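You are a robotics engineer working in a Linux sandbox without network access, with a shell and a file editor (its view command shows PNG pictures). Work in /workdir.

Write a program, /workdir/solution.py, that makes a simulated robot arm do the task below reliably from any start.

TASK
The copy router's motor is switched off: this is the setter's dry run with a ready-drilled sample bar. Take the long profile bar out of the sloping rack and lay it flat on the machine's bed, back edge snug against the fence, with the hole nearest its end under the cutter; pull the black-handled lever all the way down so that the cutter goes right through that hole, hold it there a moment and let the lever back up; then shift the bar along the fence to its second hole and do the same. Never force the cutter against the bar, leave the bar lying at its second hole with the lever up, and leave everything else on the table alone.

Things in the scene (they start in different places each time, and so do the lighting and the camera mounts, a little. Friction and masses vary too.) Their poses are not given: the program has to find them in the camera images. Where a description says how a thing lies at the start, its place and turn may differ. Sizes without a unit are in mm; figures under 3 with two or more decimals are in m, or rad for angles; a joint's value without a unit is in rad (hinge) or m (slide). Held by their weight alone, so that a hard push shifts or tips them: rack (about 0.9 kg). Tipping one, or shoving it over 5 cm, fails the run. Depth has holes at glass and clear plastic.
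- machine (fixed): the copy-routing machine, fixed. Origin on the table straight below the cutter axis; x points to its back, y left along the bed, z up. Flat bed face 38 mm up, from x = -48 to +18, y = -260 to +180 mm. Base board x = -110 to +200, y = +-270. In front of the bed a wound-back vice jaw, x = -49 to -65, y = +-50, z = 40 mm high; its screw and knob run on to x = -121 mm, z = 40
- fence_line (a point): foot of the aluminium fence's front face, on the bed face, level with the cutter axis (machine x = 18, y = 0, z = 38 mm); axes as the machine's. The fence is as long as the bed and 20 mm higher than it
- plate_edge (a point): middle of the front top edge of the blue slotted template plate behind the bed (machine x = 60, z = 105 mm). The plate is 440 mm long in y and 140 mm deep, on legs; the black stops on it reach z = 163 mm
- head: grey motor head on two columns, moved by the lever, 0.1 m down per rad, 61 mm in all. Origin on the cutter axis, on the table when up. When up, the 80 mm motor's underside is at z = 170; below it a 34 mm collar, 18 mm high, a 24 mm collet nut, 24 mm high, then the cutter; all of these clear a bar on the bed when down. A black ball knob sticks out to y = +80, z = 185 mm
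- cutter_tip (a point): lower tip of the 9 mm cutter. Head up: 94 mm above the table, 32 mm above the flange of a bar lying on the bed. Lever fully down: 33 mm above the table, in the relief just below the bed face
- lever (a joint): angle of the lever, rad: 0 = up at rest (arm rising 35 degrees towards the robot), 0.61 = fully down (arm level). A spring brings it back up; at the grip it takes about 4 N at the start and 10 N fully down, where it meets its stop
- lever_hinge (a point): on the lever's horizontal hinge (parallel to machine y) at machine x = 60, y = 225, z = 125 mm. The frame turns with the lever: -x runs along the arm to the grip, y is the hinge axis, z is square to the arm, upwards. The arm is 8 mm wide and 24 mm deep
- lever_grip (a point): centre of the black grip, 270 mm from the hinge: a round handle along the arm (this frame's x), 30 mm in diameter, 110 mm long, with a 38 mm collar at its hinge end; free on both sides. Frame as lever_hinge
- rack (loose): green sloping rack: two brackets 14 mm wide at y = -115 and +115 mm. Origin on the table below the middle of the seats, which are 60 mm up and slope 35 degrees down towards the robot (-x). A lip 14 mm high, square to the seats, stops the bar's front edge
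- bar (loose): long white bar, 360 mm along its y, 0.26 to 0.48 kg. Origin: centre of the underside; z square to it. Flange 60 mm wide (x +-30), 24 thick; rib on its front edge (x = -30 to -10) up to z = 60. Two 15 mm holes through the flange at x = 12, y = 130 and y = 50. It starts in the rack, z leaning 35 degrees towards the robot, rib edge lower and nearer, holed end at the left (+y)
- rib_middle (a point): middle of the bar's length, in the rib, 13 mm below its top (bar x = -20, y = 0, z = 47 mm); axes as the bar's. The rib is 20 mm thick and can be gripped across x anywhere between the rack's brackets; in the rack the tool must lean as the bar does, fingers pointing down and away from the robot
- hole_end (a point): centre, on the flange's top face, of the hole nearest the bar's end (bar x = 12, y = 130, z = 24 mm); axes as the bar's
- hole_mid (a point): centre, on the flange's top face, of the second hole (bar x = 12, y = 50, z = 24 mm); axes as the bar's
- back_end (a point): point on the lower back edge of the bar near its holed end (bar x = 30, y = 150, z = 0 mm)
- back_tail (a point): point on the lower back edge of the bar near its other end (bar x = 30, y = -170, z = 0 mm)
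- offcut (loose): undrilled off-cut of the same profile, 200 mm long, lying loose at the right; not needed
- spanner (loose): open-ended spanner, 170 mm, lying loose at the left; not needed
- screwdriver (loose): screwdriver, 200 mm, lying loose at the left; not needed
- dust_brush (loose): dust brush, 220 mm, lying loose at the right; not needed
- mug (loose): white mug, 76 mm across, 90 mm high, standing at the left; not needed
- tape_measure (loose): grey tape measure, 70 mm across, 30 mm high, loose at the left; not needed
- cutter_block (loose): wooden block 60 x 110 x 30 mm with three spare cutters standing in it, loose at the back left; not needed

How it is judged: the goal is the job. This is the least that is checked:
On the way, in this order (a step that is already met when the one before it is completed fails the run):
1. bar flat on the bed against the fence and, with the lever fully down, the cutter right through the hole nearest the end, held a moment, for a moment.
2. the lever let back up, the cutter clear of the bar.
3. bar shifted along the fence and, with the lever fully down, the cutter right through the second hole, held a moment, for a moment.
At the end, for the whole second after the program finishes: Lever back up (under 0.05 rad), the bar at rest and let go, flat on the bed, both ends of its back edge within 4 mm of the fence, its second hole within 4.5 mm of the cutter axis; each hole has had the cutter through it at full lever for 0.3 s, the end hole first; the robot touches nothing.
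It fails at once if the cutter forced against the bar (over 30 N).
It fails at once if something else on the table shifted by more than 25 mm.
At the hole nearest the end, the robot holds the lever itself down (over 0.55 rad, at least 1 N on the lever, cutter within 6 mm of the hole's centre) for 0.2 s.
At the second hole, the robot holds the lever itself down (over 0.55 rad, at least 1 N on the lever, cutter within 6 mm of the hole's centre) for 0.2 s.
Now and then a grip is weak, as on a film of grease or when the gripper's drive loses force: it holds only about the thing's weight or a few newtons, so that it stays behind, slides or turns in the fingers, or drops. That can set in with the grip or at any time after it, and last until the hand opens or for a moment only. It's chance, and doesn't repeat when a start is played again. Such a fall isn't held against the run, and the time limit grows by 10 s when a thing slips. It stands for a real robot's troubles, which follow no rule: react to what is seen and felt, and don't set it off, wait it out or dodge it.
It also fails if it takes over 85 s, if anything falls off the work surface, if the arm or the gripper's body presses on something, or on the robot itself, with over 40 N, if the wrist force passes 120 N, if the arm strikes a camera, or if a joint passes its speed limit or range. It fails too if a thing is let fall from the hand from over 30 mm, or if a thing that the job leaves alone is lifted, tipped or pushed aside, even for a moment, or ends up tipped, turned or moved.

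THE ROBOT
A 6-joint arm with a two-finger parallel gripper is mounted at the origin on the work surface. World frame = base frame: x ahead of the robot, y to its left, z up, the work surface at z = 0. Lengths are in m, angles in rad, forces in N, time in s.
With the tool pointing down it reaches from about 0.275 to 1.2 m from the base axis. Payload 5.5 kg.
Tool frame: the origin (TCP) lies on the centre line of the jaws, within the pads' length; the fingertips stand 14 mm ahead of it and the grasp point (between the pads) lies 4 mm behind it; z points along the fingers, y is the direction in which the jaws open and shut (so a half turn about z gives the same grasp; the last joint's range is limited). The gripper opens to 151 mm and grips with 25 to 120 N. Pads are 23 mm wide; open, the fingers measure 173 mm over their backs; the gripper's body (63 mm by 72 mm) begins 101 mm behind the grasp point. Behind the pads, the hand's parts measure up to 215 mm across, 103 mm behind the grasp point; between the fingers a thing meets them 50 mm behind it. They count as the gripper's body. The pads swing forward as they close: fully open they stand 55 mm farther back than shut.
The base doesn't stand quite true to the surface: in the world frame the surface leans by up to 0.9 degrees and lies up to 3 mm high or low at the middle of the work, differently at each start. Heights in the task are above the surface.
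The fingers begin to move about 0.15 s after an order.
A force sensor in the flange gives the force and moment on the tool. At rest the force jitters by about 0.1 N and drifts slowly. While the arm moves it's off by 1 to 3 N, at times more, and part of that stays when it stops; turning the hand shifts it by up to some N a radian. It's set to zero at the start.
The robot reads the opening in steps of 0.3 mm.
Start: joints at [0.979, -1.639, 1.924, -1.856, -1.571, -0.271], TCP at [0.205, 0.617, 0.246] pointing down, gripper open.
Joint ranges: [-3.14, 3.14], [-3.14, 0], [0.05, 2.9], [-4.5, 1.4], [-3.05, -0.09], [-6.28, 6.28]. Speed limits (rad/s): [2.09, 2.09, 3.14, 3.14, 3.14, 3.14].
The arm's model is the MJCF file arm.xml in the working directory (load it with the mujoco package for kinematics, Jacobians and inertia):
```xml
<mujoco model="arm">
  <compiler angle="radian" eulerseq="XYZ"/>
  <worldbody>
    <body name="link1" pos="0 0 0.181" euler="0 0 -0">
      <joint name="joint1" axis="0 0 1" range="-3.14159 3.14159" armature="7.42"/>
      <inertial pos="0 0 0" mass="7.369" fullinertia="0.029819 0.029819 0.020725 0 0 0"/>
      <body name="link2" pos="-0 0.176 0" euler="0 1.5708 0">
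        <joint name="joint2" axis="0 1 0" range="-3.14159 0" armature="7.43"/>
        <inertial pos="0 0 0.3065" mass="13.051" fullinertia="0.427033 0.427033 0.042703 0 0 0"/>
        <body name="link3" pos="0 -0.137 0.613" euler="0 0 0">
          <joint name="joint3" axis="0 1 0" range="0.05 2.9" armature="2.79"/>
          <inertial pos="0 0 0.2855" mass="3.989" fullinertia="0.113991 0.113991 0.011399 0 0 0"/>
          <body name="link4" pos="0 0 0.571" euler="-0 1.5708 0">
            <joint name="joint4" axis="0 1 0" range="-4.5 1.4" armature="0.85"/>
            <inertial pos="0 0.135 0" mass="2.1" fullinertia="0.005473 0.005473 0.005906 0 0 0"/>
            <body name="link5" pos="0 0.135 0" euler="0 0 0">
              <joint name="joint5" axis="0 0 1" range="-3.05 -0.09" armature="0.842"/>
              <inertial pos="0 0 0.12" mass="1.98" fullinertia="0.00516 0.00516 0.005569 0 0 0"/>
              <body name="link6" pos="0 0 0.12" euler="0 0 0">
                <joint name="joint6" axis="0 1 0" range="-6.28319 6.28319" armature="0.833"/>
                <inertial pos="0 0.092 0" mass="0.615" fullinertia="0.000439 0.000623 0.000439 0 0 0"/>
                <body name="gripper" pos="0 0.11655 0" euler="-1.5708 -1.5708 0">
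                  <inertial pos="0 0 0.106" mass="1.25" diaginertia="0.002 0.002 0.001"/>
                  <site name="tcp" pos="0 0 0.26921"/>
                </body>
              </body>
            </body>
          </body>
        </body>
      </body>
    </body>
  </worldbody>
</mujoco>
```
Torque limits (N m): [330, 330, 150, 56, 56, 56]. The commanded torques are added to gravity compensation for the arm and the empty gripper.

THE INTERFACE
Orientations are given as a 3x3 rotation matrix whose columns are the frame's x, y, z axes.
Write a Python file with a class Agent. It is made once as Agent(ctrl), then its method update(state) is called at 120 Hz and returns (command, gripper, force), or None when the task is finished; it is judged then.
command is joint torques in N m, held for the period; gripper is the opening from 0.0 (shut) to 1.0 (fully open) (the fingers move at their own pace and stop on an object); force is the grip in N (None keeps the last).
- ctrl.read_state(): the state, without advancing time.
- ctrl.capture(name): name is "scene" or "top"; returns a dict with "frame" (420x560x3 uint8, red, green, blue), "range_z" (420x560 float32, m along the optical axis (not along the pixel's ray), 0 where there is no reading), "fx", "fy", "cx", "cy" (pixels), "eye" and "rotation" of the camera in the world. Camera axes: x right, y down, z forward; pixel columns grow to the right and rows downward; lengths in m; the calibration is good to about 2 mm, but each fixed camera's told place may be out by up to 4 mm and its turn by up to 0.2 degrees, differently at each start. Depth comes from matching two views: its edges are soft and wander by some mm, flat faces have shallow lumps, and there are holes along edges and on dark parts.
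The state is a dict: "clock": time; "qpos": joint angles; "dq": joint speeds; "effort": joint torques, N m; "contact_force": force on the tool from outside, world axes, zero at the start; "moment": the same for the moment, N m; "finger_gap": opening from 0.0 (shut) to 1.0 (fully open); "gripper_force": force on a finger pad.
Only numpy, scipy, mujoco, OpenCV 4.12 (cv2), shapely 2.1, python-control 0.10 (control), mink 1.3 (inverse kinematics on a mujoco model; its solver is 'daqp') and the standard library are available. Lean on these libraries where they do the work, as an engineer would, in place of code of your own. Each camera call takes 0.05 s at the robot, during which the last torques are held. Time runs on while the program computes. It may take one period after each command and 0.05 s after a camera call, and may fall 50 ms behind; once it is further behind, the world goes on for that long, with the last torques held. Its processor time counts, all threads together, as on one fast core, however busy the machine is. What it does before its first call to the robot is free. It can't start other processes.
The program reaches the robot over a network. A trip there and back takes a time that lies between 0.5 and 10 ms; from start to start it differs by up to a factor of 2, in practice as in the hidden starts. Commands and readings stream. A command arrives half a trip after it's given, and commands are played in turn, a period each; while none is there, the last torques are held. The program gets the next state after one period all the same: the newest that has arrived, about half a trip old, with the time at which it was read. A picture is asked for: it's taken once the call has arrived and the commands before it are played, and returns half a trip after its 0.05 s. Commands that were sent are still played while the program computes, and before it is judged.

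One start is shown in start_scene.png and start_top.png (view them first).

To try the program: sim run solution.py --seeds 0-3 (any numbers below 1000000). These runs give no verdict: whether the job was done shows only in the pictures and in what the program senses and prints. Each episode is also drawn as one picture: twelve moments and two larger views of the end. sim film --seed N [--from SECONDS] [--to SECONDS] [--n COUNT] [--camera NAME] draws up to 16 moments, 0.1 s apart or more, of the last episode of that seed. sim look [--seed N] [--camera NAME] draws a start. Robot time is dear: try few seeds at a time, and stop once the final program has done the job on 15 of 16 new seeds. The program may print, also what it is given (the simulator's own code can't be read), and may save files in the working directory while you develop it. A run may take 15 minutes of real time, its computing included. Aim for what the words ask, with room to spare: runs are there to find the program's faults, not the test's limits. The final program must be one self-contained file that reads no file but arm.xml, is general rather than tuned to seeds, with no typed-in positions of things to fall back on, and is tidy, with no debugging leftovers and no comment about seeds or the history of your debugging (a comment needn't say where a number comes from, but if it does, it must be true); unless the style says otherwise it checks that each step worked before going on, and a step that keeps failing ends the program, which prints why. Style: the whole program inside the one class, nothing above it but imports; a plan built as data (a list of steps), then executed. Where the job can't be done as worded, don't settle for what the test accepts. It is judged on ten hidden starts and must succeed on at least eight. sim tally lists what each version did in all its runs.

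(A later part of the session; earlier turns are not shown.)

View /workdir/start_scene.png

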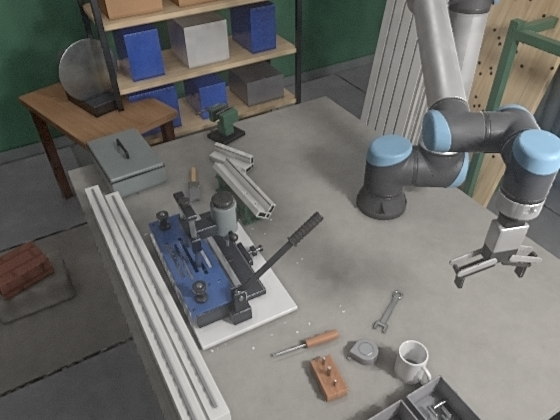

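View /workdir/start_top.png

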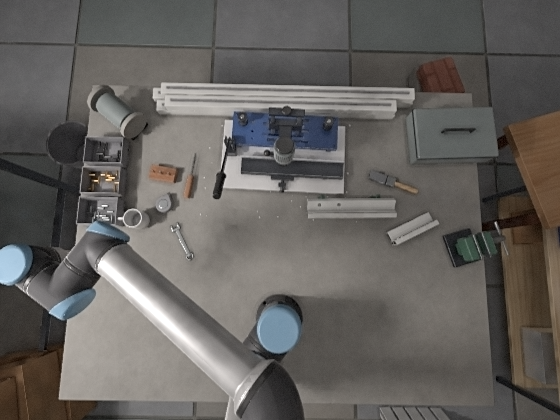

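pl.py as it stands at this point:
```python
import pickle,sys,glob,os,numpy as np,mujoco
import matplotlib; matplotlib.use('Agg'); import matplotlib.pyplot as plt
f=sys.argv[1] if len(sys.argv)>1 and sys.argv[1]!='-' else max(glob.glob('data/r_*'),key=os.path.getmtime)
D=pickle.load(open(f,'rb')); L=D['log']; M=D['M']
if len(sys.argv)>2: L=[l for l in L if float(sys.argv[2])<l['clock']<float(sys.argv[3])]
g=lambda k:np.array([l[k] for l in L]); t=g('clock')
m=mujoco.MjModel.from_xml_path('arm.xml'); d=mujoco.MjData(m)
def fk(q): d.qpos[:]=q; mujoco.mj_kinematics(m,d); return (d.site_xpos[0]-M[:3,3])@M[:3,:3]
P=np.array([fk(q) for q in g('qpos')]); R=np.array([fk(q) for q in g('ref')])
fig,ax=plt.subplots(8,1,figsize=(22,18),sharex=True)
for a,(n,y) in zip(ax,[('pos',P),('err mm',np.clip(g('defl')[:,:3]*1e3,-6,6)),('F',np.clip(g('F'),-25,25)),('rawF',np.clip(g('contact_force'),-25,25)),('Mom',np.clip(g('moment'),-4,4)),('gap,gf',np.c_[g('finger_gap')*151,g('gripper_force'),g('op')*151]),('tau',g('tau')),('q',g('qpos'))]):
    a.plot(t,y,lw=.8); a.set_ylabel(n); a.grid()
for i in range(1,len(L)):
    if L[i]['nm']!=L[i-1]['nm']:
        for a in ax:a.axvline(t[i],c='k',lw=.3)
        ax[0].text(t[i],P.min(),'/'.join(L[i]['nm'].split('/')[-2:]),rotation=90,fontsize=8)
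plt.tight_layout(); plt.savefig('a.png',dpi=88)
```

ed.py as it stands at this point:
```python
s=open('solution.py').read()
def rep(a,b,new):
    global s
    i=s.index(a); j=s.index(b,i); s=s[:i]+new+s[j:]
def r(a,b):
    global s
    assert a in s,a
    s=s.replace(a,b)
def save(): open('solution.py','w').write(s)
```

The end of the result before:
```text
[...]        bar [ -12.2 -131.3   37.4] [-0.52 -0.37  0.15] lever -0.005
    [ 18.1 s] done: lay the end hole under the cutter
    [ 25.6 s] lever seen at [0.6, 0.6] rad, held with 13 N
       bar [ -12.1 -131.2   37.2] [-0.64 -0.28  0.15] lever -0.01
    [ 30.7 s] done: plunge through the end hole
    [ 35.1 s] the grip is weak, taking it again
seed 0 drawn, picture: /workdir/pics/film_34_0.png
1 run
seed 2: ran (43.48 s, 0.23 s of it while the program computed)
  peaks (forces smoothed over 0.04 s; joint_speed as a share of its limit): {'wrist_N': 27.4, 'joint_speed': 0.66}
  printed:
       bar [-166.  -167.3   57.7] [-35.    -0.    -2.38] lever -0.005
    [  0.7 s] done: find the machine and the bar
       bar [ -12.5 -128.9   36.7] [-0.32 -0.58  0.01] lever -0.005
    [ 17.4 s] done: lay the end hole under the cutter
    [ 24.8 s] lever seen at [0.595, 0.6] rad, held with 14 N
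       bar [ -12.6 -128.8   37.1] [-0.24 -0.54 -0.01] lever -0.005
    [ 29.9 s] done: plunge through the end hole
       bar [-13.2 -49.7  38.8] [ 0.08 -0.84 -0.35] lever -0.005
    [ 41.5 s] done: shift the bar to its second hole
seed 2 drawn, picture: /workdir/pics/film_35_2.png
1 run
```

```bash
cd /workdir; (cat solution.py; sed 's/>83/>44/' hook.py; cat hook3.py; echo "CASES={22744:('fetch_bar/move',0.05,.6,36),21775:('see_grasp',0.75,.5,40)}") > dev.py; for s in 0 2; do sim run dev.py --seeds $s | grep -v seen:; done
```

```text
seed 0: ran (45.62 s, 0.38 s of it while the program computed)
  peaks (forces smoothed over 0.04 s; joint_speed as a share of its limit): {'wrist_N': 70.94, 'joint_speed': 0.65}
  printed:
       bar [-173.3 -137.    59.7] [-35.    -0.     6.02] lever -0.005
    [  0.7 s] done: find the machine and the bar
    [  8.6 s] the thing slipped out of the fingers
       bar [-164.5 -137.4   59.9] [-35.    -0.     3.49] lever -0.005
    [ 13.1 s] lay the end hole under the cutter: the bar is not flat on the bed
    [ 17.8 s] the grip is weak, taking it again
       bar [ -12.1 -130.9   37.2] [-0.44 -0.33  0.04] lever -0.01
    [ 29.6 s] done: lay the end hole under the cutter
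    [ 37.1 s] lever seen at [0.605, 0.6] rad, held with 13 N
       bar [ -12.1 -131.    37.5] [-0.5  -0.43 -0.03] lever -0.01
    [ 42.2 s] done: plunge through the end hole
seed 0 drawn, picture: /workdir/pics/film_36_0.png
1 run
seed 2: ran (45.5 s, 0.19 s of it while the program computed)
  peaks (forces smoothed over 0.04 s; joint_speed as a share of its limit): {'wrist_N': 18.19, 'joint_speed': 0.66}
  printed:
       bar [-166.  -167.3   57.7] [-35.    -0.    -2.38] lever -0.005
    [  0.7 s] done: find the machine and the bar
       bar [ -12.7 -130.2   37.6] [-0.32 -0.76  0.02] lever -0.005
    [ 17.3 s] done: lay the end hole under the cutter
    [ 24.8 s] lever seen at [0.595, 0.595] rad, held with 14 N
       bar [ -12.7 -130.3   37.7] [-0.28 -0.93 -0.02] lever -0.005
    [ 29.8 s] done: plunge through the end hole
       bar [-13.2 -50.3  38.6] [ 0.12 -0.53 -0.25] lever -0.005
    [ 41.5 s] done: shift the bar to its second hole
seed 2 drawn, picture: /workdir/pics/film_37_2.png
1 run
```

```bash
cd /workdir; python - <<'E'
import pickle,numpy as np
L=pickle.load(open('data/r_0.22744.pkl','rb'))['log']
for l in L:
    f=np.linalg.norm(l['contact_force'])
    if f>25: print(round(l['clock'],2),l['nm'][-30:],l['contact_force'].round(),round(l['finger_gap']*151,1),round(l['gripper_force']),round(l['op']*151))
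E
python pl.py data/r_0.22744.pkl 7 11
```

View /workdir/a.png

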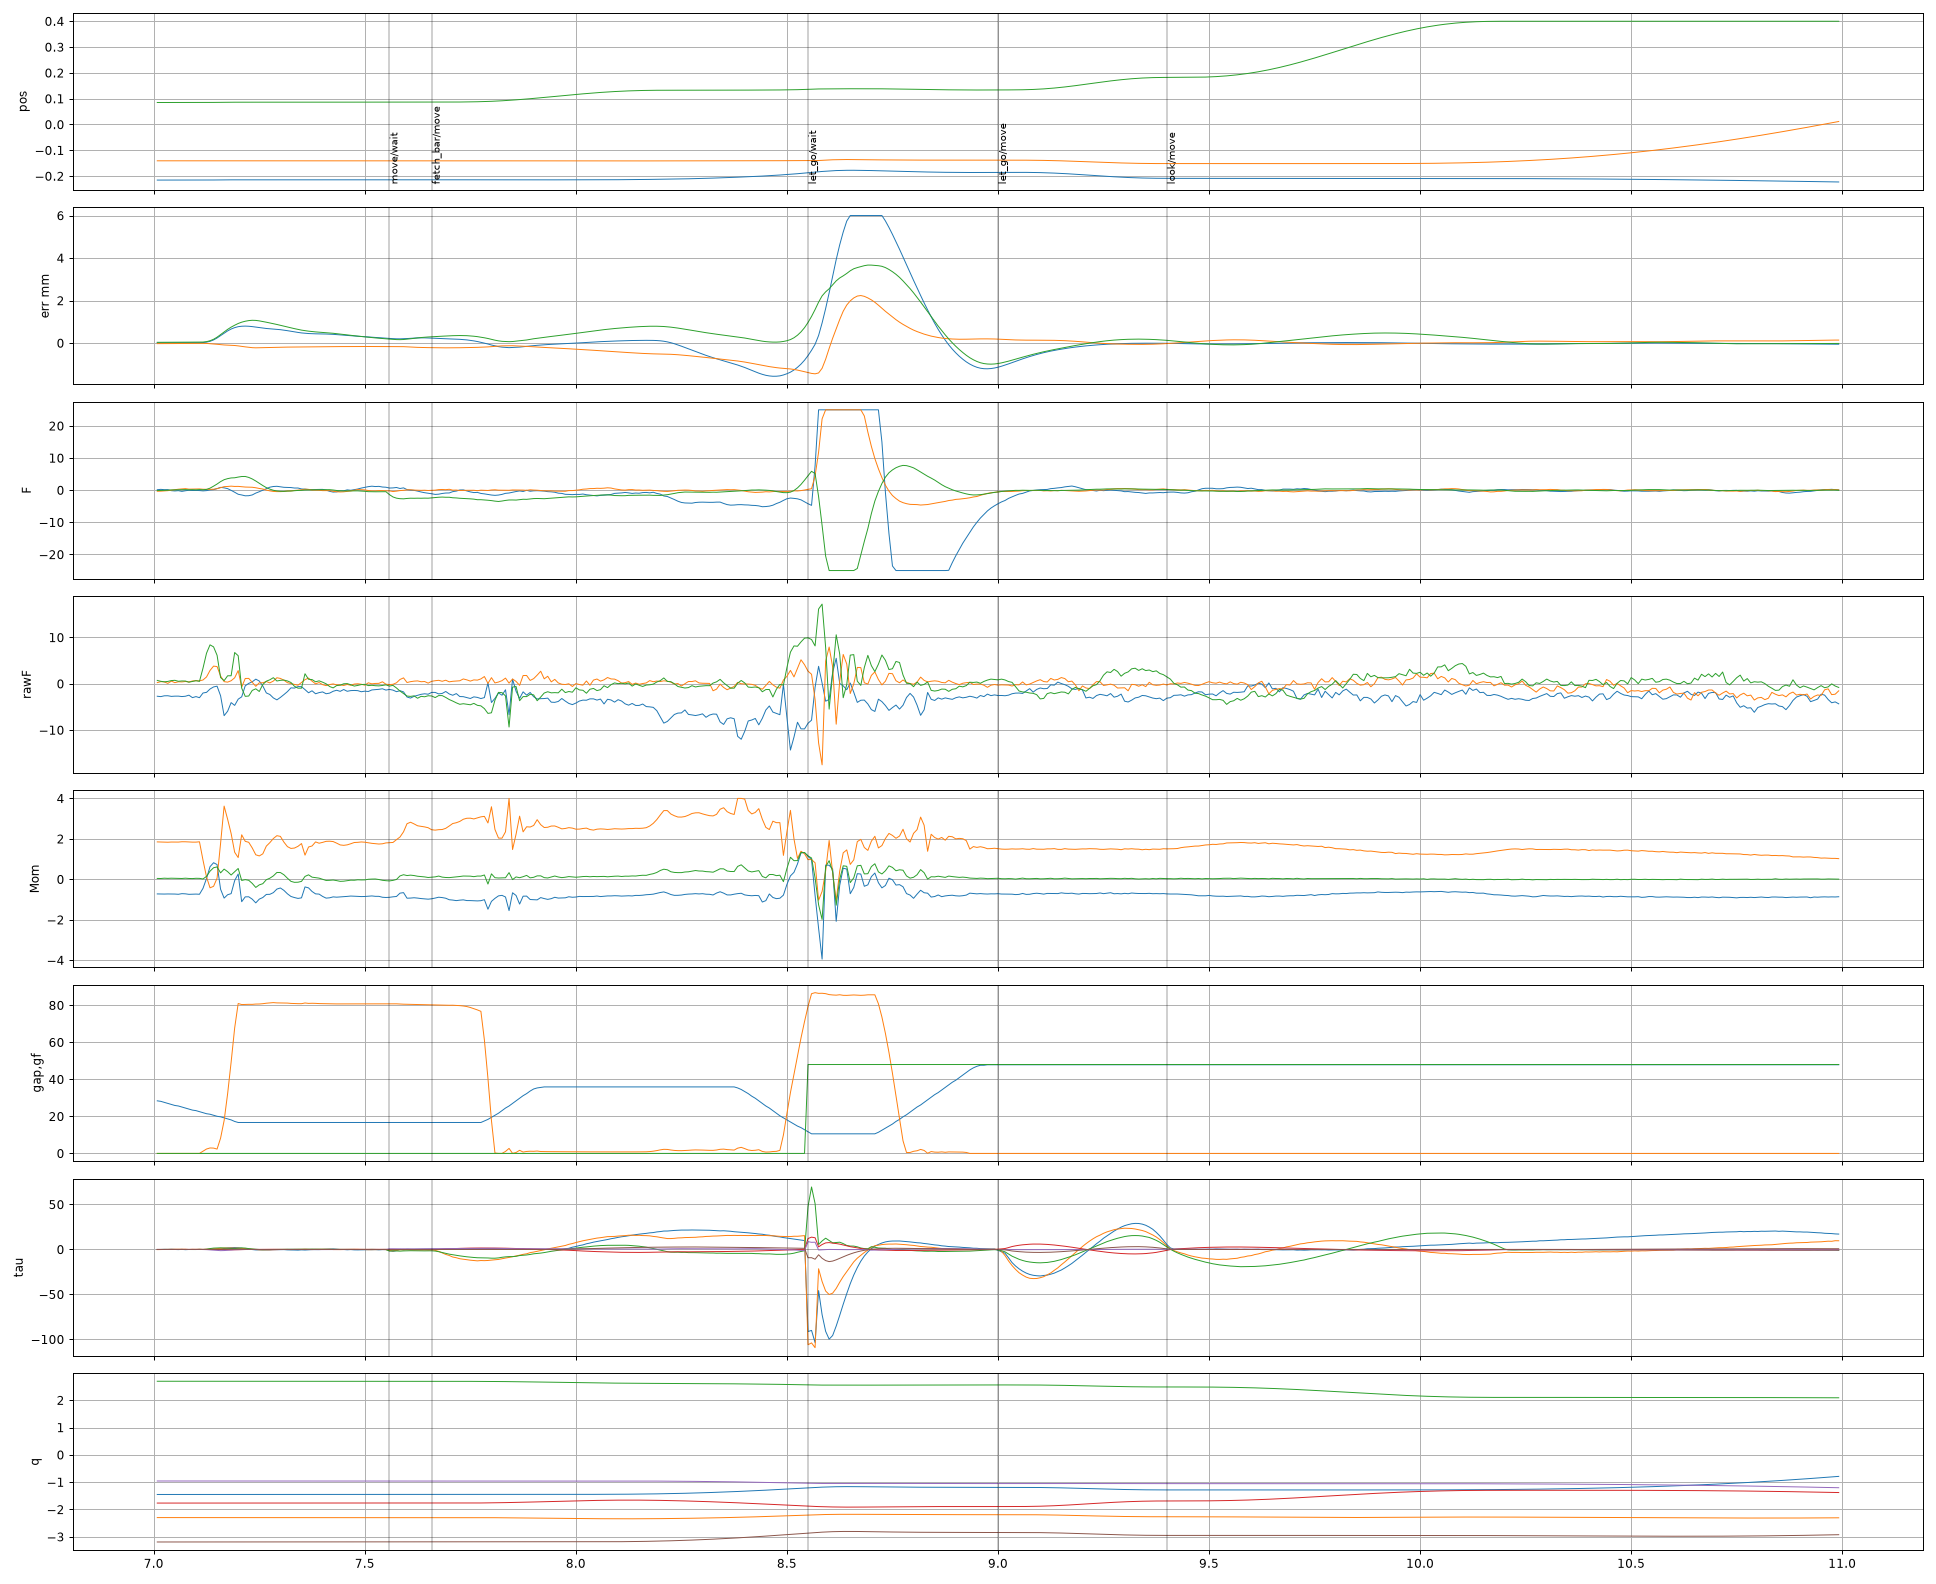

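```bash
cd /workdir; python - <<'E'
import pickle,numpy as np
L=pickle.load(open('data/r_0.22744.pkl','rb'))['log']; print('at cut-off:',L[-1]['clock'],L[-1]['nm'],L[-1]['dq'].round(2),'max logged force',max(np.linalg.norm(l['contact_force']) for l in L))
from ed import *
r("""            lifted = self.shifted(self.goal, self.Z * max(0.105 - z, 0.04))
""","""            # Lift along the rib, so that the fingers come off cleanly should the bar stay behind.
            rise = max(0.105 - z, 0.04) / self.bar[2, 2]
            lifted = self.shifted(self.goal, self.bar[:3, :3] @ [0.002, 0, rise])
""")
save()
E
(cat solution.py hook.py hook3.py; echo "CASES={21269:('fetch_bar/move',0.05,.6,36)}") > dev.py; sim run dev.py --seeds 3 | grep -v seen:
```

```text
at cut-off: 44.0083 slide_bar/take_bar/travel/move [-0.01  0.09  0.77 -0.89  0.    0.03] max logged force 24.554440672395664
seed 3: ran (68.65 s, 0.55 s of it while the program computed)
  peaks (forces smoothed over 0.04 s; joint_speed as a share of its limit): {'wrist_N': 19.61, 'joint_speed': 0.66}
  printed:
       bar [-214.6 -102.2   58.4] [-35.    -0.     0.32] lever -0.005
    [  0.8 s] done: find the machine and the bar
    [  9.2 s] the thing slipped out of the fingers
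       bar [-214.1 -102.2   58.4] [-35.    -0.     0.32] lever -0.005
    [ 14.4 s] lay the end hole under the cutter: the bar is not flat on the bed
       bar [ -12.9 -129.7   37.6] [ 0.68 -0.58 -0.16] lever -0.005
    [ 30.1 s] done: lay the end hole under the cutter
    [ 37.5 s] lever seen at [0.6, 0.595] rad, held with 14 N
       bar [ -12.8 -129.8   37.4] [ 0.68 -0.54 -0.17] lever -0.01
    [ 42.6 s] done: plunge through the end hole
       bar [-13.5 -49.5  38.5] [ 0.43 -0.43 -0.27] lever -0.005
    [ 54.3 s] done: shift the bar to its second hole
    [ 61.8 s] lever seen at [0.6, 0.6] rad, held with 14 N
       bar [-13.6 -49.5  39. ] [ 0.44 -0.62 -0.3 ] lever -0.01
    [ 66.9 s] done: plunge through the second hole
    [ 66.9 s] done: leave the bar at its second hole
    [ 66.9 s] job finished
seed 3 drawn, picture: /workdir/pics/film_38_3.png
1 run
```

```bash
cd /workdir; md5sum solution.py; sim run solution.py --seeds 200-207 > r1.txt; grep -v "done:\|drawn\|printed" r1.txt
```

```text
79db8e9db5520e9f9fac3fed97d97bec  solution.py
seed 200: ran (67.68 s, 0.07 s of it while the program computed)
  peaks (forces smoothed over 0.04 s; joint_speed as a share of its limit): {'wrist_N': 17.02, 'joint_speed': 0.67}
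    [  0.3 s] seen: bar at [-190.  -267.    57.5] mm, lever at -0.005 rad
    [ 18.8 s] seen: bar at [ -11.8 -127.6   37.7] mm, lever at -0.005 rad
    [ 19.1 s] lay the end hole under the cutter: the hole is 2.8 mm off the cutter
    [ 29.2 s] seen: bar at [ -11.7 -130.3   38.4] mm, lever at -0.01 rad
    [ 37.1 s] lever seen at [0.595, 0.6] rad, held with 13 N
    [ 41.9 s] seen: bar at [ -11.6 -130.4   38. ] mm, lever at -0.01 rad
    [ 53.5 s] seen: bar at [-12.3 -51.   38.7] mm, lever at -0.01 rad
    [ 61.3 s] lever seen at [0.595, 0.6] rad, held with 13 N
    [ 66.1 s] seen: bar at [-12.3 -51.1  39. ] mm, lever at -0.005 rad
    [ 66.4 s] job finished
seed 201: ran (58.38 s, 0.09 s of it while the program computed)
  peaks (forces smoothed over 0.04 s; joint_speed as a share of its limit): {'wrist_N': 17.09, 'joint_speed': 0.68}
    [  0.3 s] seen: bar at [-209.2 -291.1   56.4] mm, lever at -0.01 rad
    [ 18.9 s] seen: bar at [ -11.8 -129.1   37.3] mm, lever at -0.005 rad
    [ 26.8 s] lever seen at [0.6, 0.6] rad, held with 13 N
    [ 31.5 s] seen: bar at [ -11.8 -128.9   37.4] mm, lever at -0.01 rad
    [ 36.1 s] the grip is weak, taking it again
    [ 44.2 s] seen: bar at [-12.1 -50.6  36.8] mm, lever at -0.01 rad
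    [ 52.0 s] lever seen at [0.605, 0.6] rad, held with 13 N
    [ 56.8 s] seen: bar at [-12.2 -50.6  37.1] mm, lever at -0.005 rad
    [ 57.1 s] job finished
seed 202: ran (57.01 s, 0.27 s of it while the program computed)
  peaks (forces smoothed over 0.04 s; joint_speed as a share of its limit): {'wrist_N': 17.72, 'joint_speed': 0.66}
    [  0.3 s] seen: bar at [-205.3 -193.5   58.2] mm, lever at -0.005 rad
    [ 11.3 s] the bar has slipped by 15 mm in the fingers
    [ 18.5 s] seen: bar at [ -11.5 -131.2   37.1] mm, lever at -0.005 rad
    [ 26.3 s] lever seen at [0.6, 0.605] rad, held with 13 N
    [ 31.1 s] seen: bar at [ -11.6 -131.2   37.4] mm, lever at -0.005 rad
    [ 42.7 s] seen: bar at [-12.2 -49.8  38.1] mm, lever at -0.005 rad
    [ 50.6 s] lever seen at [0.6, 0.605] rad, held with 14 N
    [ 55.3 s] seen: bar at [-12.4 -49.6  38.7] mm, lever at -0.005 rad
    [ 55.7 s] job finished
seed 203: ran (58.57 s, 0.1 s of it while the program computed)
  peaks (forces smoothed over 0.04 s; joint_speed as a share of its limit): {'wrist_N': 17.48, 'joint_speed': 0.65}
    [  0.3 s] seen: bar at [-198.6 -202.6   58.9] mm, lever at -0.01 rad
    [  8.0 s] the grip is weak, taking it again
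    [ 20.6 s] seen: bar at [ -12.6 -129.9   37.1] mm, lever at -0.01 rad
    [ 28.4 s] lever seen at [0.6, 0.605] rad, held with 13 N
    [ 33.1 s] seen: bar at [ -12.7 -129.9   37.2] mm, lever at -0.005 rad
    [ 44.5 s] seen: bar at [-13.2 -49.8  37.9] mm, lever at -0.01 rad
    [ 52.2 s] lever seen at [0.6, 0.605] rad, held with 13 N
    [ 57.0 s] seen: bar at [-13.2 -49.7  38.2] mm, lever at -0.005 rad
    [ 57.3 s] job finished
seed 204: ran (57.28 s, 0.07 s of it while the program computed)
  peaks (forces smoothed over 0.04 s; joint_speed as a share of its limit): {'wrist_N': 17.06, 'joint_speed': 0.65}
    [  0.3 s] seen: bar at [-188.5 -222.7   58.7] mm, lever at -0.01 rad
    [  7.8 s] the grip is weak, taking it again
    [ 19.3 s] seen: bar at [ -12.1 -129.8   36.9] mm, lever at -0.01 rad
    [ 27.1 s] lever seen at [0.6, 0.6] rad, held with 13 N
    [ 31.8 s] seen: bar at [ -12.2 -129.8   37.1] mm, lever at -0.01 rad
    [ 43.1 s] seen: bar at [-12.9 -50.1  38.9] mm, lever at -0.01 rad
    [ 50.9 s] lever seen at [0.6, 0.61] rad, held with 13 N
    [ 55.7 s] seen: bar at [-12.9 -50.2  39.3] mm, lever at -0.01 rad
    [ 56.0 s] job finished
seed 205: ran (57.27 s, 0.07 s of it while the program computed)
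  peaks (forces smoothed over 0.04 s; joint_speed as a share of its limit): {'wrist_N': 17.24, 'joint_speed': 0.65}
    [  0.3 s] seen: bar at [-184.5  -46.1   58.4] mm, lever at -0.01 rad
    [ 11.7 s] the bar has slipped by 9 mm in the fingers
    [ 19.0 s] seen: bar at [ -12.3 -130.7   37.8] mm, lever at -0.005 rad
    [ 26.8 s] lever seen at [0.605, 0.6] rad, held with 13 N
    [ 31.6 s] seen: bar at [ -12.5 -130.7   38.4] mm, lever at -0.005 rad
    [ 43.0 s] seen: bar at [-12.8 -50.1  38.8] mm, lever at -0.01 rad
    [ 50.9 s] lever seen at [0.6, 0.605] rad, held with 13 N
    [ 55.7 s] seen: bar at [-12.8 -50.1  38.9] mm, lever at -0.005 rad
    [ 56.0 s] job finished
seed 206: ran (57.58 s, 0.06 s of it while the program computed)
  peaks (forces smoothed over 0.04 s; joint_speed as a share of its limit): {'wrist_N': 16.54, 'joint_speed': 0.66}
    [  0.3 s] seen: bar at [-181.1 -205.9   58.3] mm, lever at -0.005 rad
    [  7.7 s] the grip is weak, taking it again
    [ 19.4 s] seen: bar at [ -11.  -128.9   37.3] mm, lever at -0.005 rad
    [ 27.2 s] lever seen at [0.595, 0.6] rad, held with 13 N
    [ 32.0 s] seen: bar at [ -11.  -128.9   37.6] mm, lever at -0.005 rad
    [ 43.4 s] seen: bar at [-11.4 -50.7  38.6] mm, lever at -0.005 rad
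    [ 51.2 s] lever seen at [0.6, 0.6] rad, held with 13 N
    [ 56.0 s] seen: bar at [-11.3 -50.7  38.2] mm, lever at -0.005 rad
    [ 56.3 s] job finished
seed 207: ran (56.51 s, 0.07 s of it while the program computed)
  peaks (forces smoothed over 0.04 s; joint_speed as a share of its limit): {'wrist_N': 16.55, 'joint_speed': 0.68}
    [  0.3 s] seen: bar at [-172.6 -176.7   57.6] mm, lever at -0.0 rad
    [ 10.4 s] the bar has slipped by 14 mm in the fingers
    [ 17.5 s] seen: bar at [ -12.3 -131.    38. ] mm, lever at -0.005 rad
    [ 25.5 s] lever seen at [0.6, 0.605] rad, held with 11 N
    [ 30.3 s] seen: bar at [ -12.3 -131.    37.8] mm, lever at -0.0 rad
    [ 42.1 s] seen: bar at [-12.6 -50.5  38.8] mm, lever at -0.0 rad
    [ 50.1 s] lever seen at [0.6, 0.6] rad, held with 12 N
    [ 54.9 s] seen: bar at [-12.7 -50.4  39.1] mm, lever at -0.005 rad
    [ 55.2 s] job finished
8 run
```

```bash
cd /workdir; sim run solution.py --seeds 208-215 > r2.txt; grep -v "done:\|drawn\|printed" r2.txt; sim tally | tail -4; grep drawn r1.txt r2.txt | head -20
```

```text
seed 208: ran (56.27 s, 0.08 s of it while the program computed)
  peaks (forces smoothed over 0.04 s; joint_speed as a share of its limit): {'wrist_N': 16.69, 'joint_speed': 0.66}
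    [  0.3 s] seen: bar at [-157.1 -317.4   58. ] mm, lever at -0.005 rad
    [ 18.2 s] seen: bar at [ -12.  -129.4   36.6] mm, lever at -0.005 rad
    [ 26.0 s] lever seen at [0.6, 0.605] rad, held with 12 N
    [ 30.8 s] seen: bar at [ -12.  -129.5   36.7] mm, lever at -0.005 rad
    [ 42.1 s] seen: bar at [-12.  -50.1  37.6] mm, lever at -0.005 rad
    [ 49.9 s] lever seen at [0.6, 0.6] rad, held with 12 N
    [ 54.6 s] seen: bar at [-12.  -50.2  37.1] mm, lever at -0.005 rad
    [ 55.0 s] job finished
seed 209: ran (66.24 s, 0.07 s of it while the program computed)
  peaks (forces smoothed over 0.04 s; joint_speed as a share of its limit): {'wrist_N': 21.84, 'joint_speed': 0.65}
    [  0.3 s] seen: bar at [-171.  -206.1   57.5] mm, lever at -0.005 rad
    [ 18.3 s] seen: bar at [   2.1 -130.9   38.7] mm, lever at -0.005 rad
    [ 18.6 s] lay the end hole under the cutter: the bar is not flat on the bed
    [ 25.0 s] the fence was not felt
    [ 29.9 s] seen: bar at [   2.3 -130.    38.5] mm, lever at -0.005 rad
    [ 30.1 s] lay the end hole under the cutter: the bar is not flat on the bed
    [ 36.6 s] the fence was not felt
    [ 41.5 s] seen: bar at [   1.8 -129.    38.6] mm, lever at -0.005 rad
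    [ 41.7 s] lay the end hole under the cutter: the bar is not flat on the bed
    [ 48.2 s] the fence was not felt
    [ 53.0 s] seen: bar at [   1.9 -130.    38.1] mm, lever at -0.005 rad
    [ 53.3 s] lay the end hole under the cutter: the bar is not flat on the bed
    [ 59.8 s] the fence was not felt
    [ 64.6 s] seen: bar at [   1.8 -129.6   37.7] mm, lever at -0.005 rad
    [ 64.9 s] lay the end hole under the cutter: the bar is not flat on the bed
    [ 64.9 s] giving up, could not lay the end hole under the cutter: the bar is not flat on the bed
seed 210: ran (67.68 s, 0.06 s of it while the program computed)
  peaks (forces smoothed over 0.04 s; joint_speed as a share of its limit): {'wrist_N': 17.84, 'joint_speed': 0.67}
    [  0.3 s] seen: bar at [-202.4 -220.3   57.7] mm, lever at -0.005 rad
    [ 18.5 s] seen: bar at [ -12.3 -128.7   38. ] mm, lever at -0.005 rad
    [ 18.8 s] lay the end hole under the cutter: the hole is 1.5 mm off the cutter
    [ 29.2 s] seen: bar at [ -12.2 -129.8   38.4] mm, lever at -0.005 rad
    [ 37.0 s] lever seen at [0.6, 0.6] rad, held with 13 N
    [ 41.8 s] seen: bar at [ -12.1 -129.8   38.3] mm, lever at -0.005 rad
    [ 53.4 s] seen: bar at [-12.1 -50.5  37.8] mm, lever at -0.005 rad
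    [ 61.3 s] lever seen at [0.6, 0.6] rad, held with 13 N
    [ 66.1 s] seen: bar at [-12.1 -50.5  38. ] mm, lever at -0.005 rad
    [ 66.4 s] job finished
seed 211: ran (57.51 s, 0.07 s of it while the program computed)
  peaks (forces smoothed over 0.04 s; joint_speed as a share of its limit): {'wrist_N': 16.12, 'joint_speed': 0.65}
    [  0.3 s] seen: bar at [-197.3 -180.5   58.7] mm, lever at -0.005 rad
    [ 18.9 s] seen: bar at [ -13.4 -129.7   38.3] mm, lever at -0.005 rad
    [ 26.9 s] lever seen at [0.6, 0.6] rad, held with 12 N
    [ 31.6 s] seen: bar at [ -13.3 -129.7   38.1] mm, lever at -0.005 rad
    [ 43.2 s] seen: bar at [-12.9 -50.8  37.8] mm, lever at -0.01 rad
    [ 51.1 s] lever seen at [0.6, 0.605] rad, held with 12 N
    [ 55.9 s] seen: bar at [-12.9 -50.8  37.7] mm, lever at -0.01 rad
    [ 56.2 s] job finished
seed 212: ran (58.65 s, 0.39 s of it while the program computed)
  peaks (forces smoothed over 0.04 s; joint_speed as a share of its limit): {'wrist_N': 18.2, 'joint_speed': 0.65}
    [  0.3 s] seen: bar at [-207.3 -143.3   59.1] mm, lever at -0.005 rad
    [ 19.5 s] seen: bar at [ -11.2 -129.9   37.4] mm, lever at -0.005 rad
    [ 27.4 s] lever seen at [0.6, 0.605] rad, held with 13 N
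    [ 32.2 s] seen: bar at [ -11.1 -130.    37. ] mm, lever at -0.005 rad
    [ 44.1 s] seen: bar at [-10.9 -50.1  38.1] mm, lever at -0.005 rad
    [ 52.0 s] lever seen at [0.6, 0.605] rad, held with 13 N
    [ 56.8 s] seen: bar at [-10.9 -50.   38.2] mm, lever at -0.005 rad
    [ 57.3 s] job finished
seed 213: ran (57.3 s, 0.07 s of it while the program computed)
  peaks (forces smoothed over 0.04 s; joint_speed as a share of its limit): {'wrist_N': 16.25, 'joint_speed': 0.66}
    [  0.3 s] seen: bar at [-173.2 -233.3   58.2] mm, lever at -0.005 rad
    [  7.7 s] the grip is weak, taking it again
    [ 19.1 s] seen: bar at [ -11.9 -128.6   39.7] mm, lever at -0.005 rad
    [ 26.9 s] lever seen at [0.6, 0.6] rad, held with 12 N
    [ 31.7 s] seen: bar at [ -12.  -128.6   40.1] mm, lever at -0.01 rad
    [ 43.1 s] seen: bar at [-11.9 -50.4  39.9] mm, lever at -0.005 rad
    [ 50.9 s] lever seen at [0.6, 0.6] rad, held with 12 N
    [ 55.7 s] seen: bar at [-11.9 -50.3  40.4] mm, lever at -0.01 rad
    [ 56.0 s] job finished
seed 214: ran (57.86 s, 0.07 s of it while the program computed)
  peaks (forces smoothed over 0.04 s; joint_speed as a share of its limit): {'wrist_N': 18.28, 'joint_speed': 0.66}
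    [  0.3 s] seen: bar at [-179.7 -149.8   59.3] mm, lever at -0.01 rad
    [ 18.9 s] seen: bar at [ -12.9 -129.9   39.8] mm, lever at -0.01 rad
    [ 26.8 s] lever seen at [0.6, 0.6] rad, held with 13 N
    [ 31.6 s] seen: bar at [ -12.3 -130.1   37.5] mm, lever at -0.01 rad
    [ 43.6 s] seen: bar at [-12.4 -49.6  38. ] mm, lever at -0.01 rad
    [ 51.5 s] lever seen at [0.6, 0.6] rad, held with 14 N
    [ 56.3 s] seen: bar at [-12.5 -49.7  38.1] mm, lever at -0.01 rad
    [ 56.5 s] job finished
seed 215: ran (67.55 s, 0.57 s of it while the program computed)
  peaks (forces smoothed over 0.04 s; joint_speed as a share of its limit): {'wrist_N': 17.3, 'joint_speed': 0.68}
    [  0.3 s] seen: bar at [-175.6 -248.2   57. ] mm, lever at -0.0 rad
    [ 18.1 s] seen: bar at [ -11.5 -127.9   37.6] mm, lever at -0.0 rad
    [ 18.4 s] lay the end hole under the cutter: the hole is 2.5 mm off the cutter
    [ 28.7 s] seen: bar at [ -11.4 -130.8   37.7] mm, lever at -0.0 rad
    [ 36.5 s] lever seen at [0.6, 0.6] rad, held with 13 N
    [ 41.3 s] seen: bar at [ -11.3 -130.9   37.7] mm, lever at -0.0 rad
    [ 52.8 s] seen: bar at [-11.7 -50.1  38.1] mm, lever at -0.0 rad
    [ 61.0 s] lever seen at [0.6, 0.6] rad, held with 13 N
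    [ 65.7 s] seen: bar at [ -9.4 -50.   37.3] mm, lever at -0.0 rad
    [ 66.2 s] job finished
8 run
version 13, dev.py: 2 runs, on seeds 0,2; peak wrist force 27 N, highest fall 9 mm, largest shift of a thing to be left alone 1 mm
version 14, dev.py: 2 runs, on seeds 0,2; peak wrist force 71 N, highest fall 13 mm, largest shift of a thing to be left alone 15 mm
version 15, dev.py: 1 runs, on seeds 3; peak wrist force 20 N, highest fall 0 mm, largest shift of a thing to be left alone 1 mm
version 16, solution.py as it stands: 16 runs, on seeds 200-215; peak wrist force 22 N, highest fall 2 mm, largest shift of a thing to be left alone 1 mm
r1.txt:seed 200 drawn, picture: /workdir/pics/film_46_200.png
r1.txt:seed 201 drawn, picture: /workdir/pics/film_46_201.png
r1.txt:seed 202 drawn, picture: /workdir/pics/film_46_202.png
r1.txt:seed 203 drawn, picture: /workdir/pics/film_46_203.png
r1.txt:seed 204 drawn, picture: /workdir/pics/film_46_204.png
r1.txt:seed 205 drawn, picture: /workdir/pics/film_46_205.png
r1.txt:seed 206 drawn, picture: /workdir/pics/film_46_206.png
r1.txt:seed 207 drawn, picture: /workdir/pics/film_46_207.png
r2.txt:seed 208 drawn, picture: /workdir/pics/film_54_208.png
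r2.txt:seed 209 drawn, picture: /workdir/pics/film_54_209.png
r2.txt:seed 210 drawn, picture: /workdir/pics/film_54_210.png
r2.txt:seed 211 drawn, picture: /workdir/pics/film_54_211.png
r2.txt:seed 212 drawn, picture: /workdir/pics/film_54_212.png
r2.txt:seed 213 drawn, picture: /workdir/pics/film_54_213.png
r2.txt:seed 214 drawn, picture: /workdir/pics/film_54_214.png
r2.txt:seed 215 drawn, picture: /workdir/pics/film_54_215.png
```

View /workdir/pics/film_54_209.png

```bash
cd /workdir; python - <<'E'
import cv2,numpy as np,glob
t=[]
for s in range(200,216):
    im=cv2.imread(glob.glob(f'pics/film_*_{s}.png')[0]); c=cv2.resize(im[790:930,215:415],None,fx=2.4,fy=2.4,interpolation=cv2.INTER_CUBIC)
    cv2.putText(c,str(s),(5,22),0,.8,(0,255,255),2); t.append(c)
cv2.imwrite('b.png',np.vstack([np.hstack(t[i:i+4]) for i in range(0,16,4)]))
E
md5sum solution.py; grep -n -i "seed\|debug\|print(" solution.py
```

View /workdir/b.png

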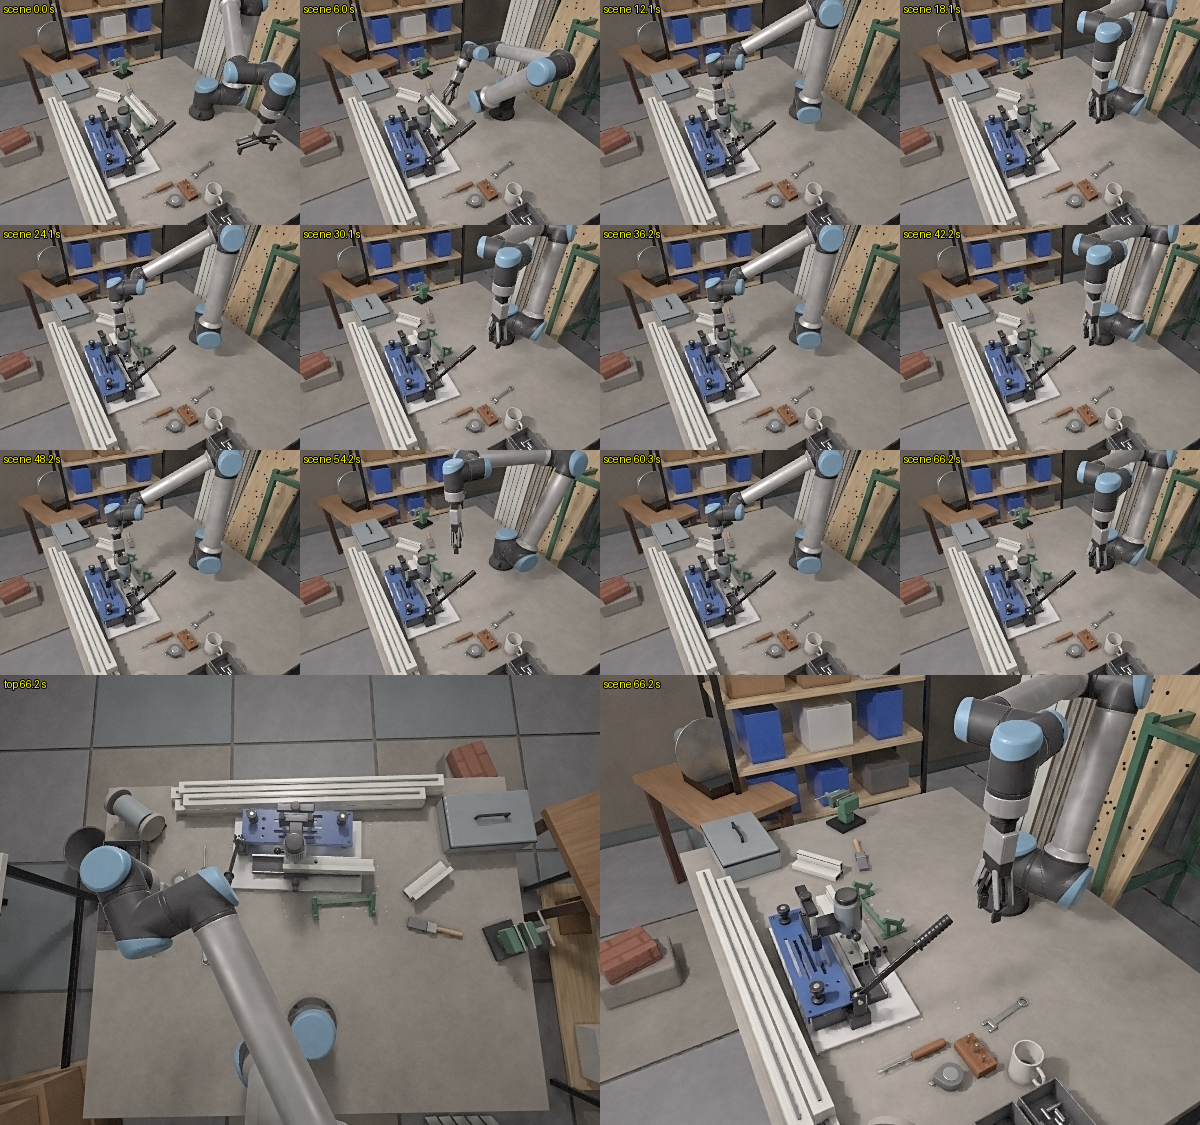

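```text
79db8e9db5520e9f9fac3fed97d97bec  solution.py
133:        print(f"[{self.state['clock']:5.1f} s] {text}")
```

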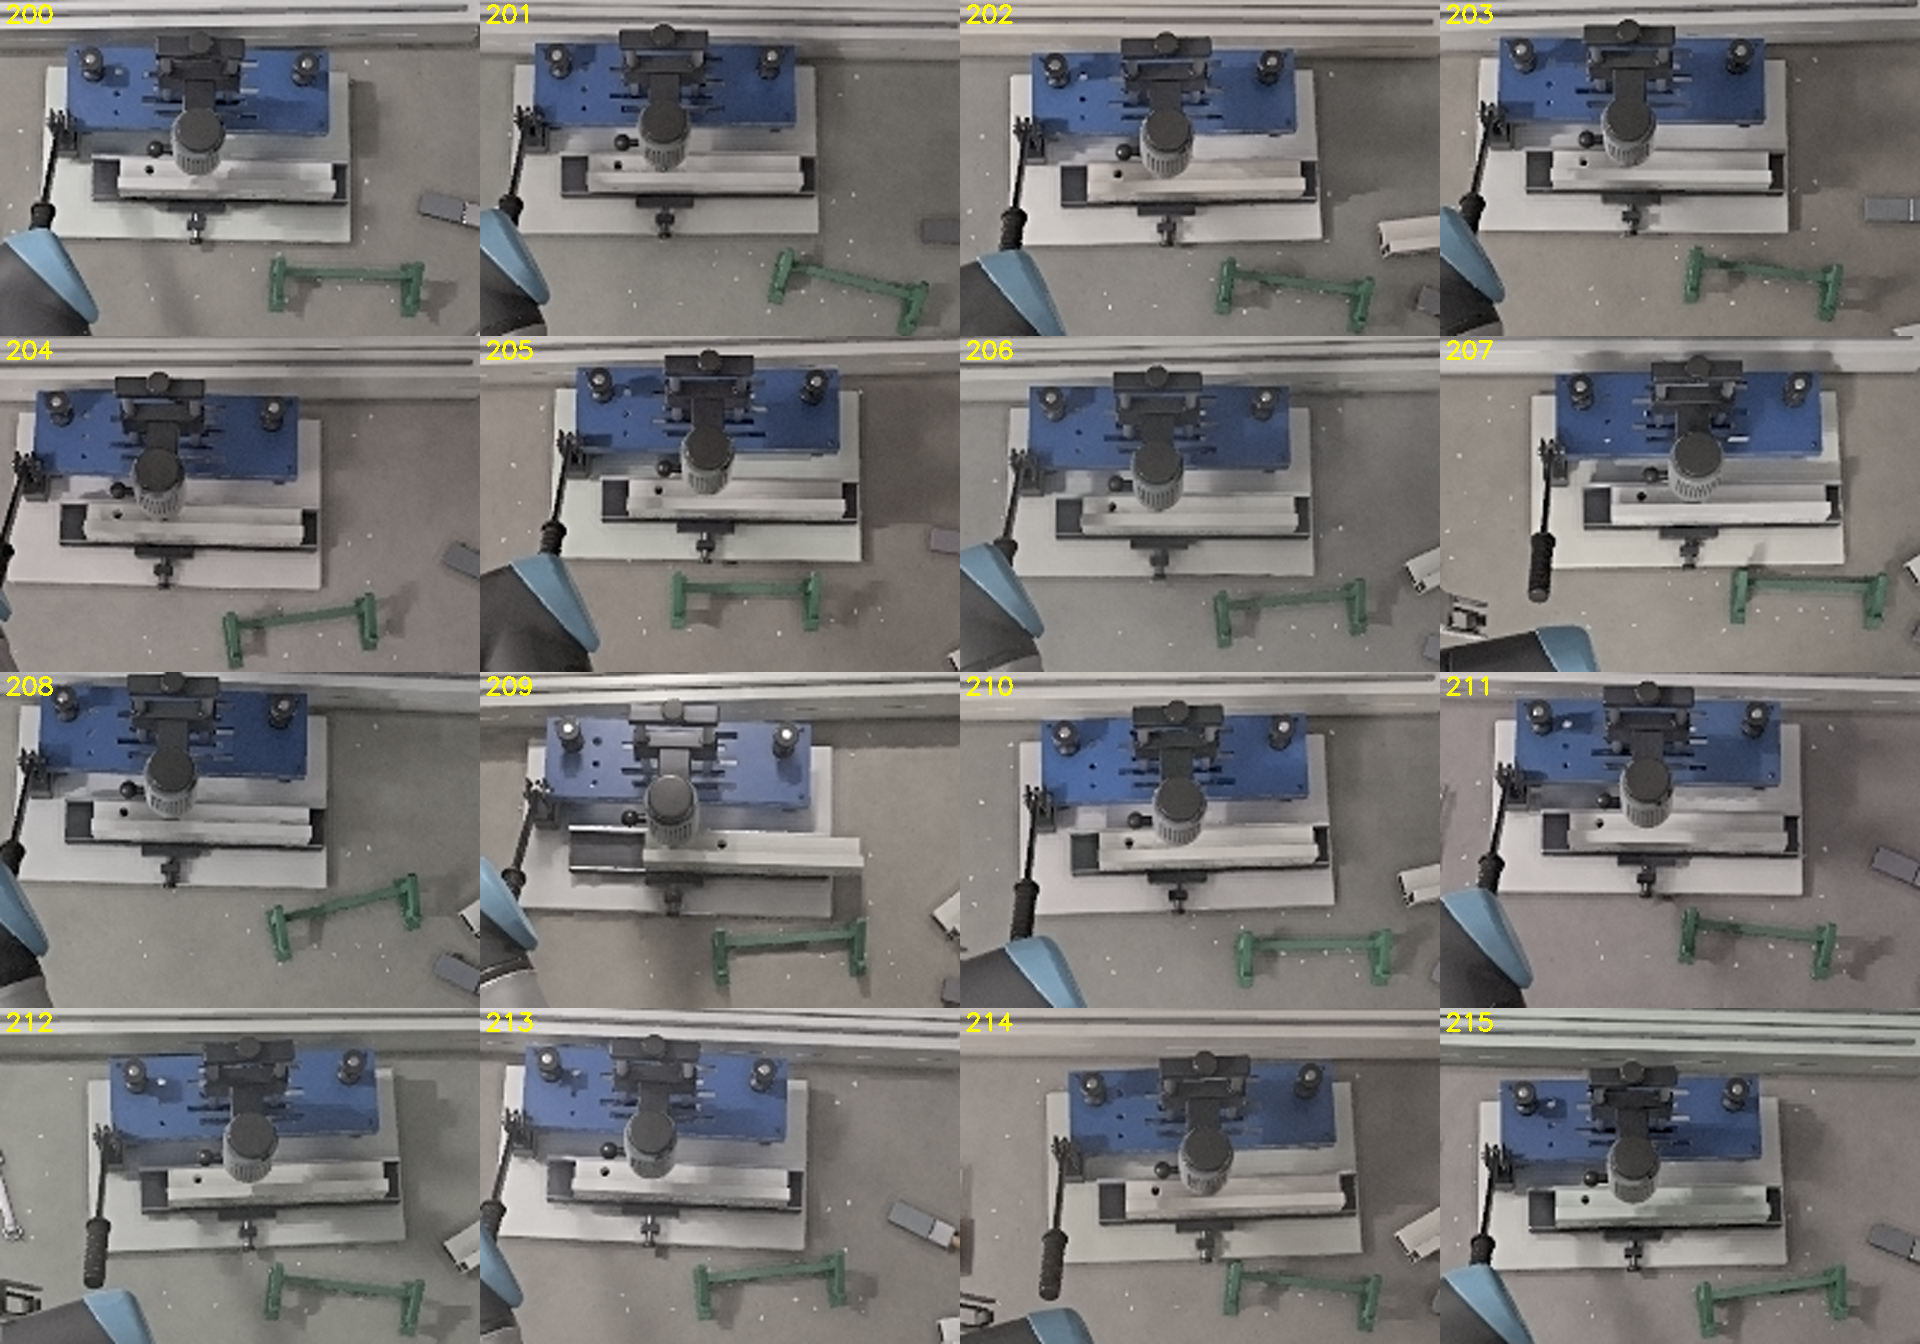

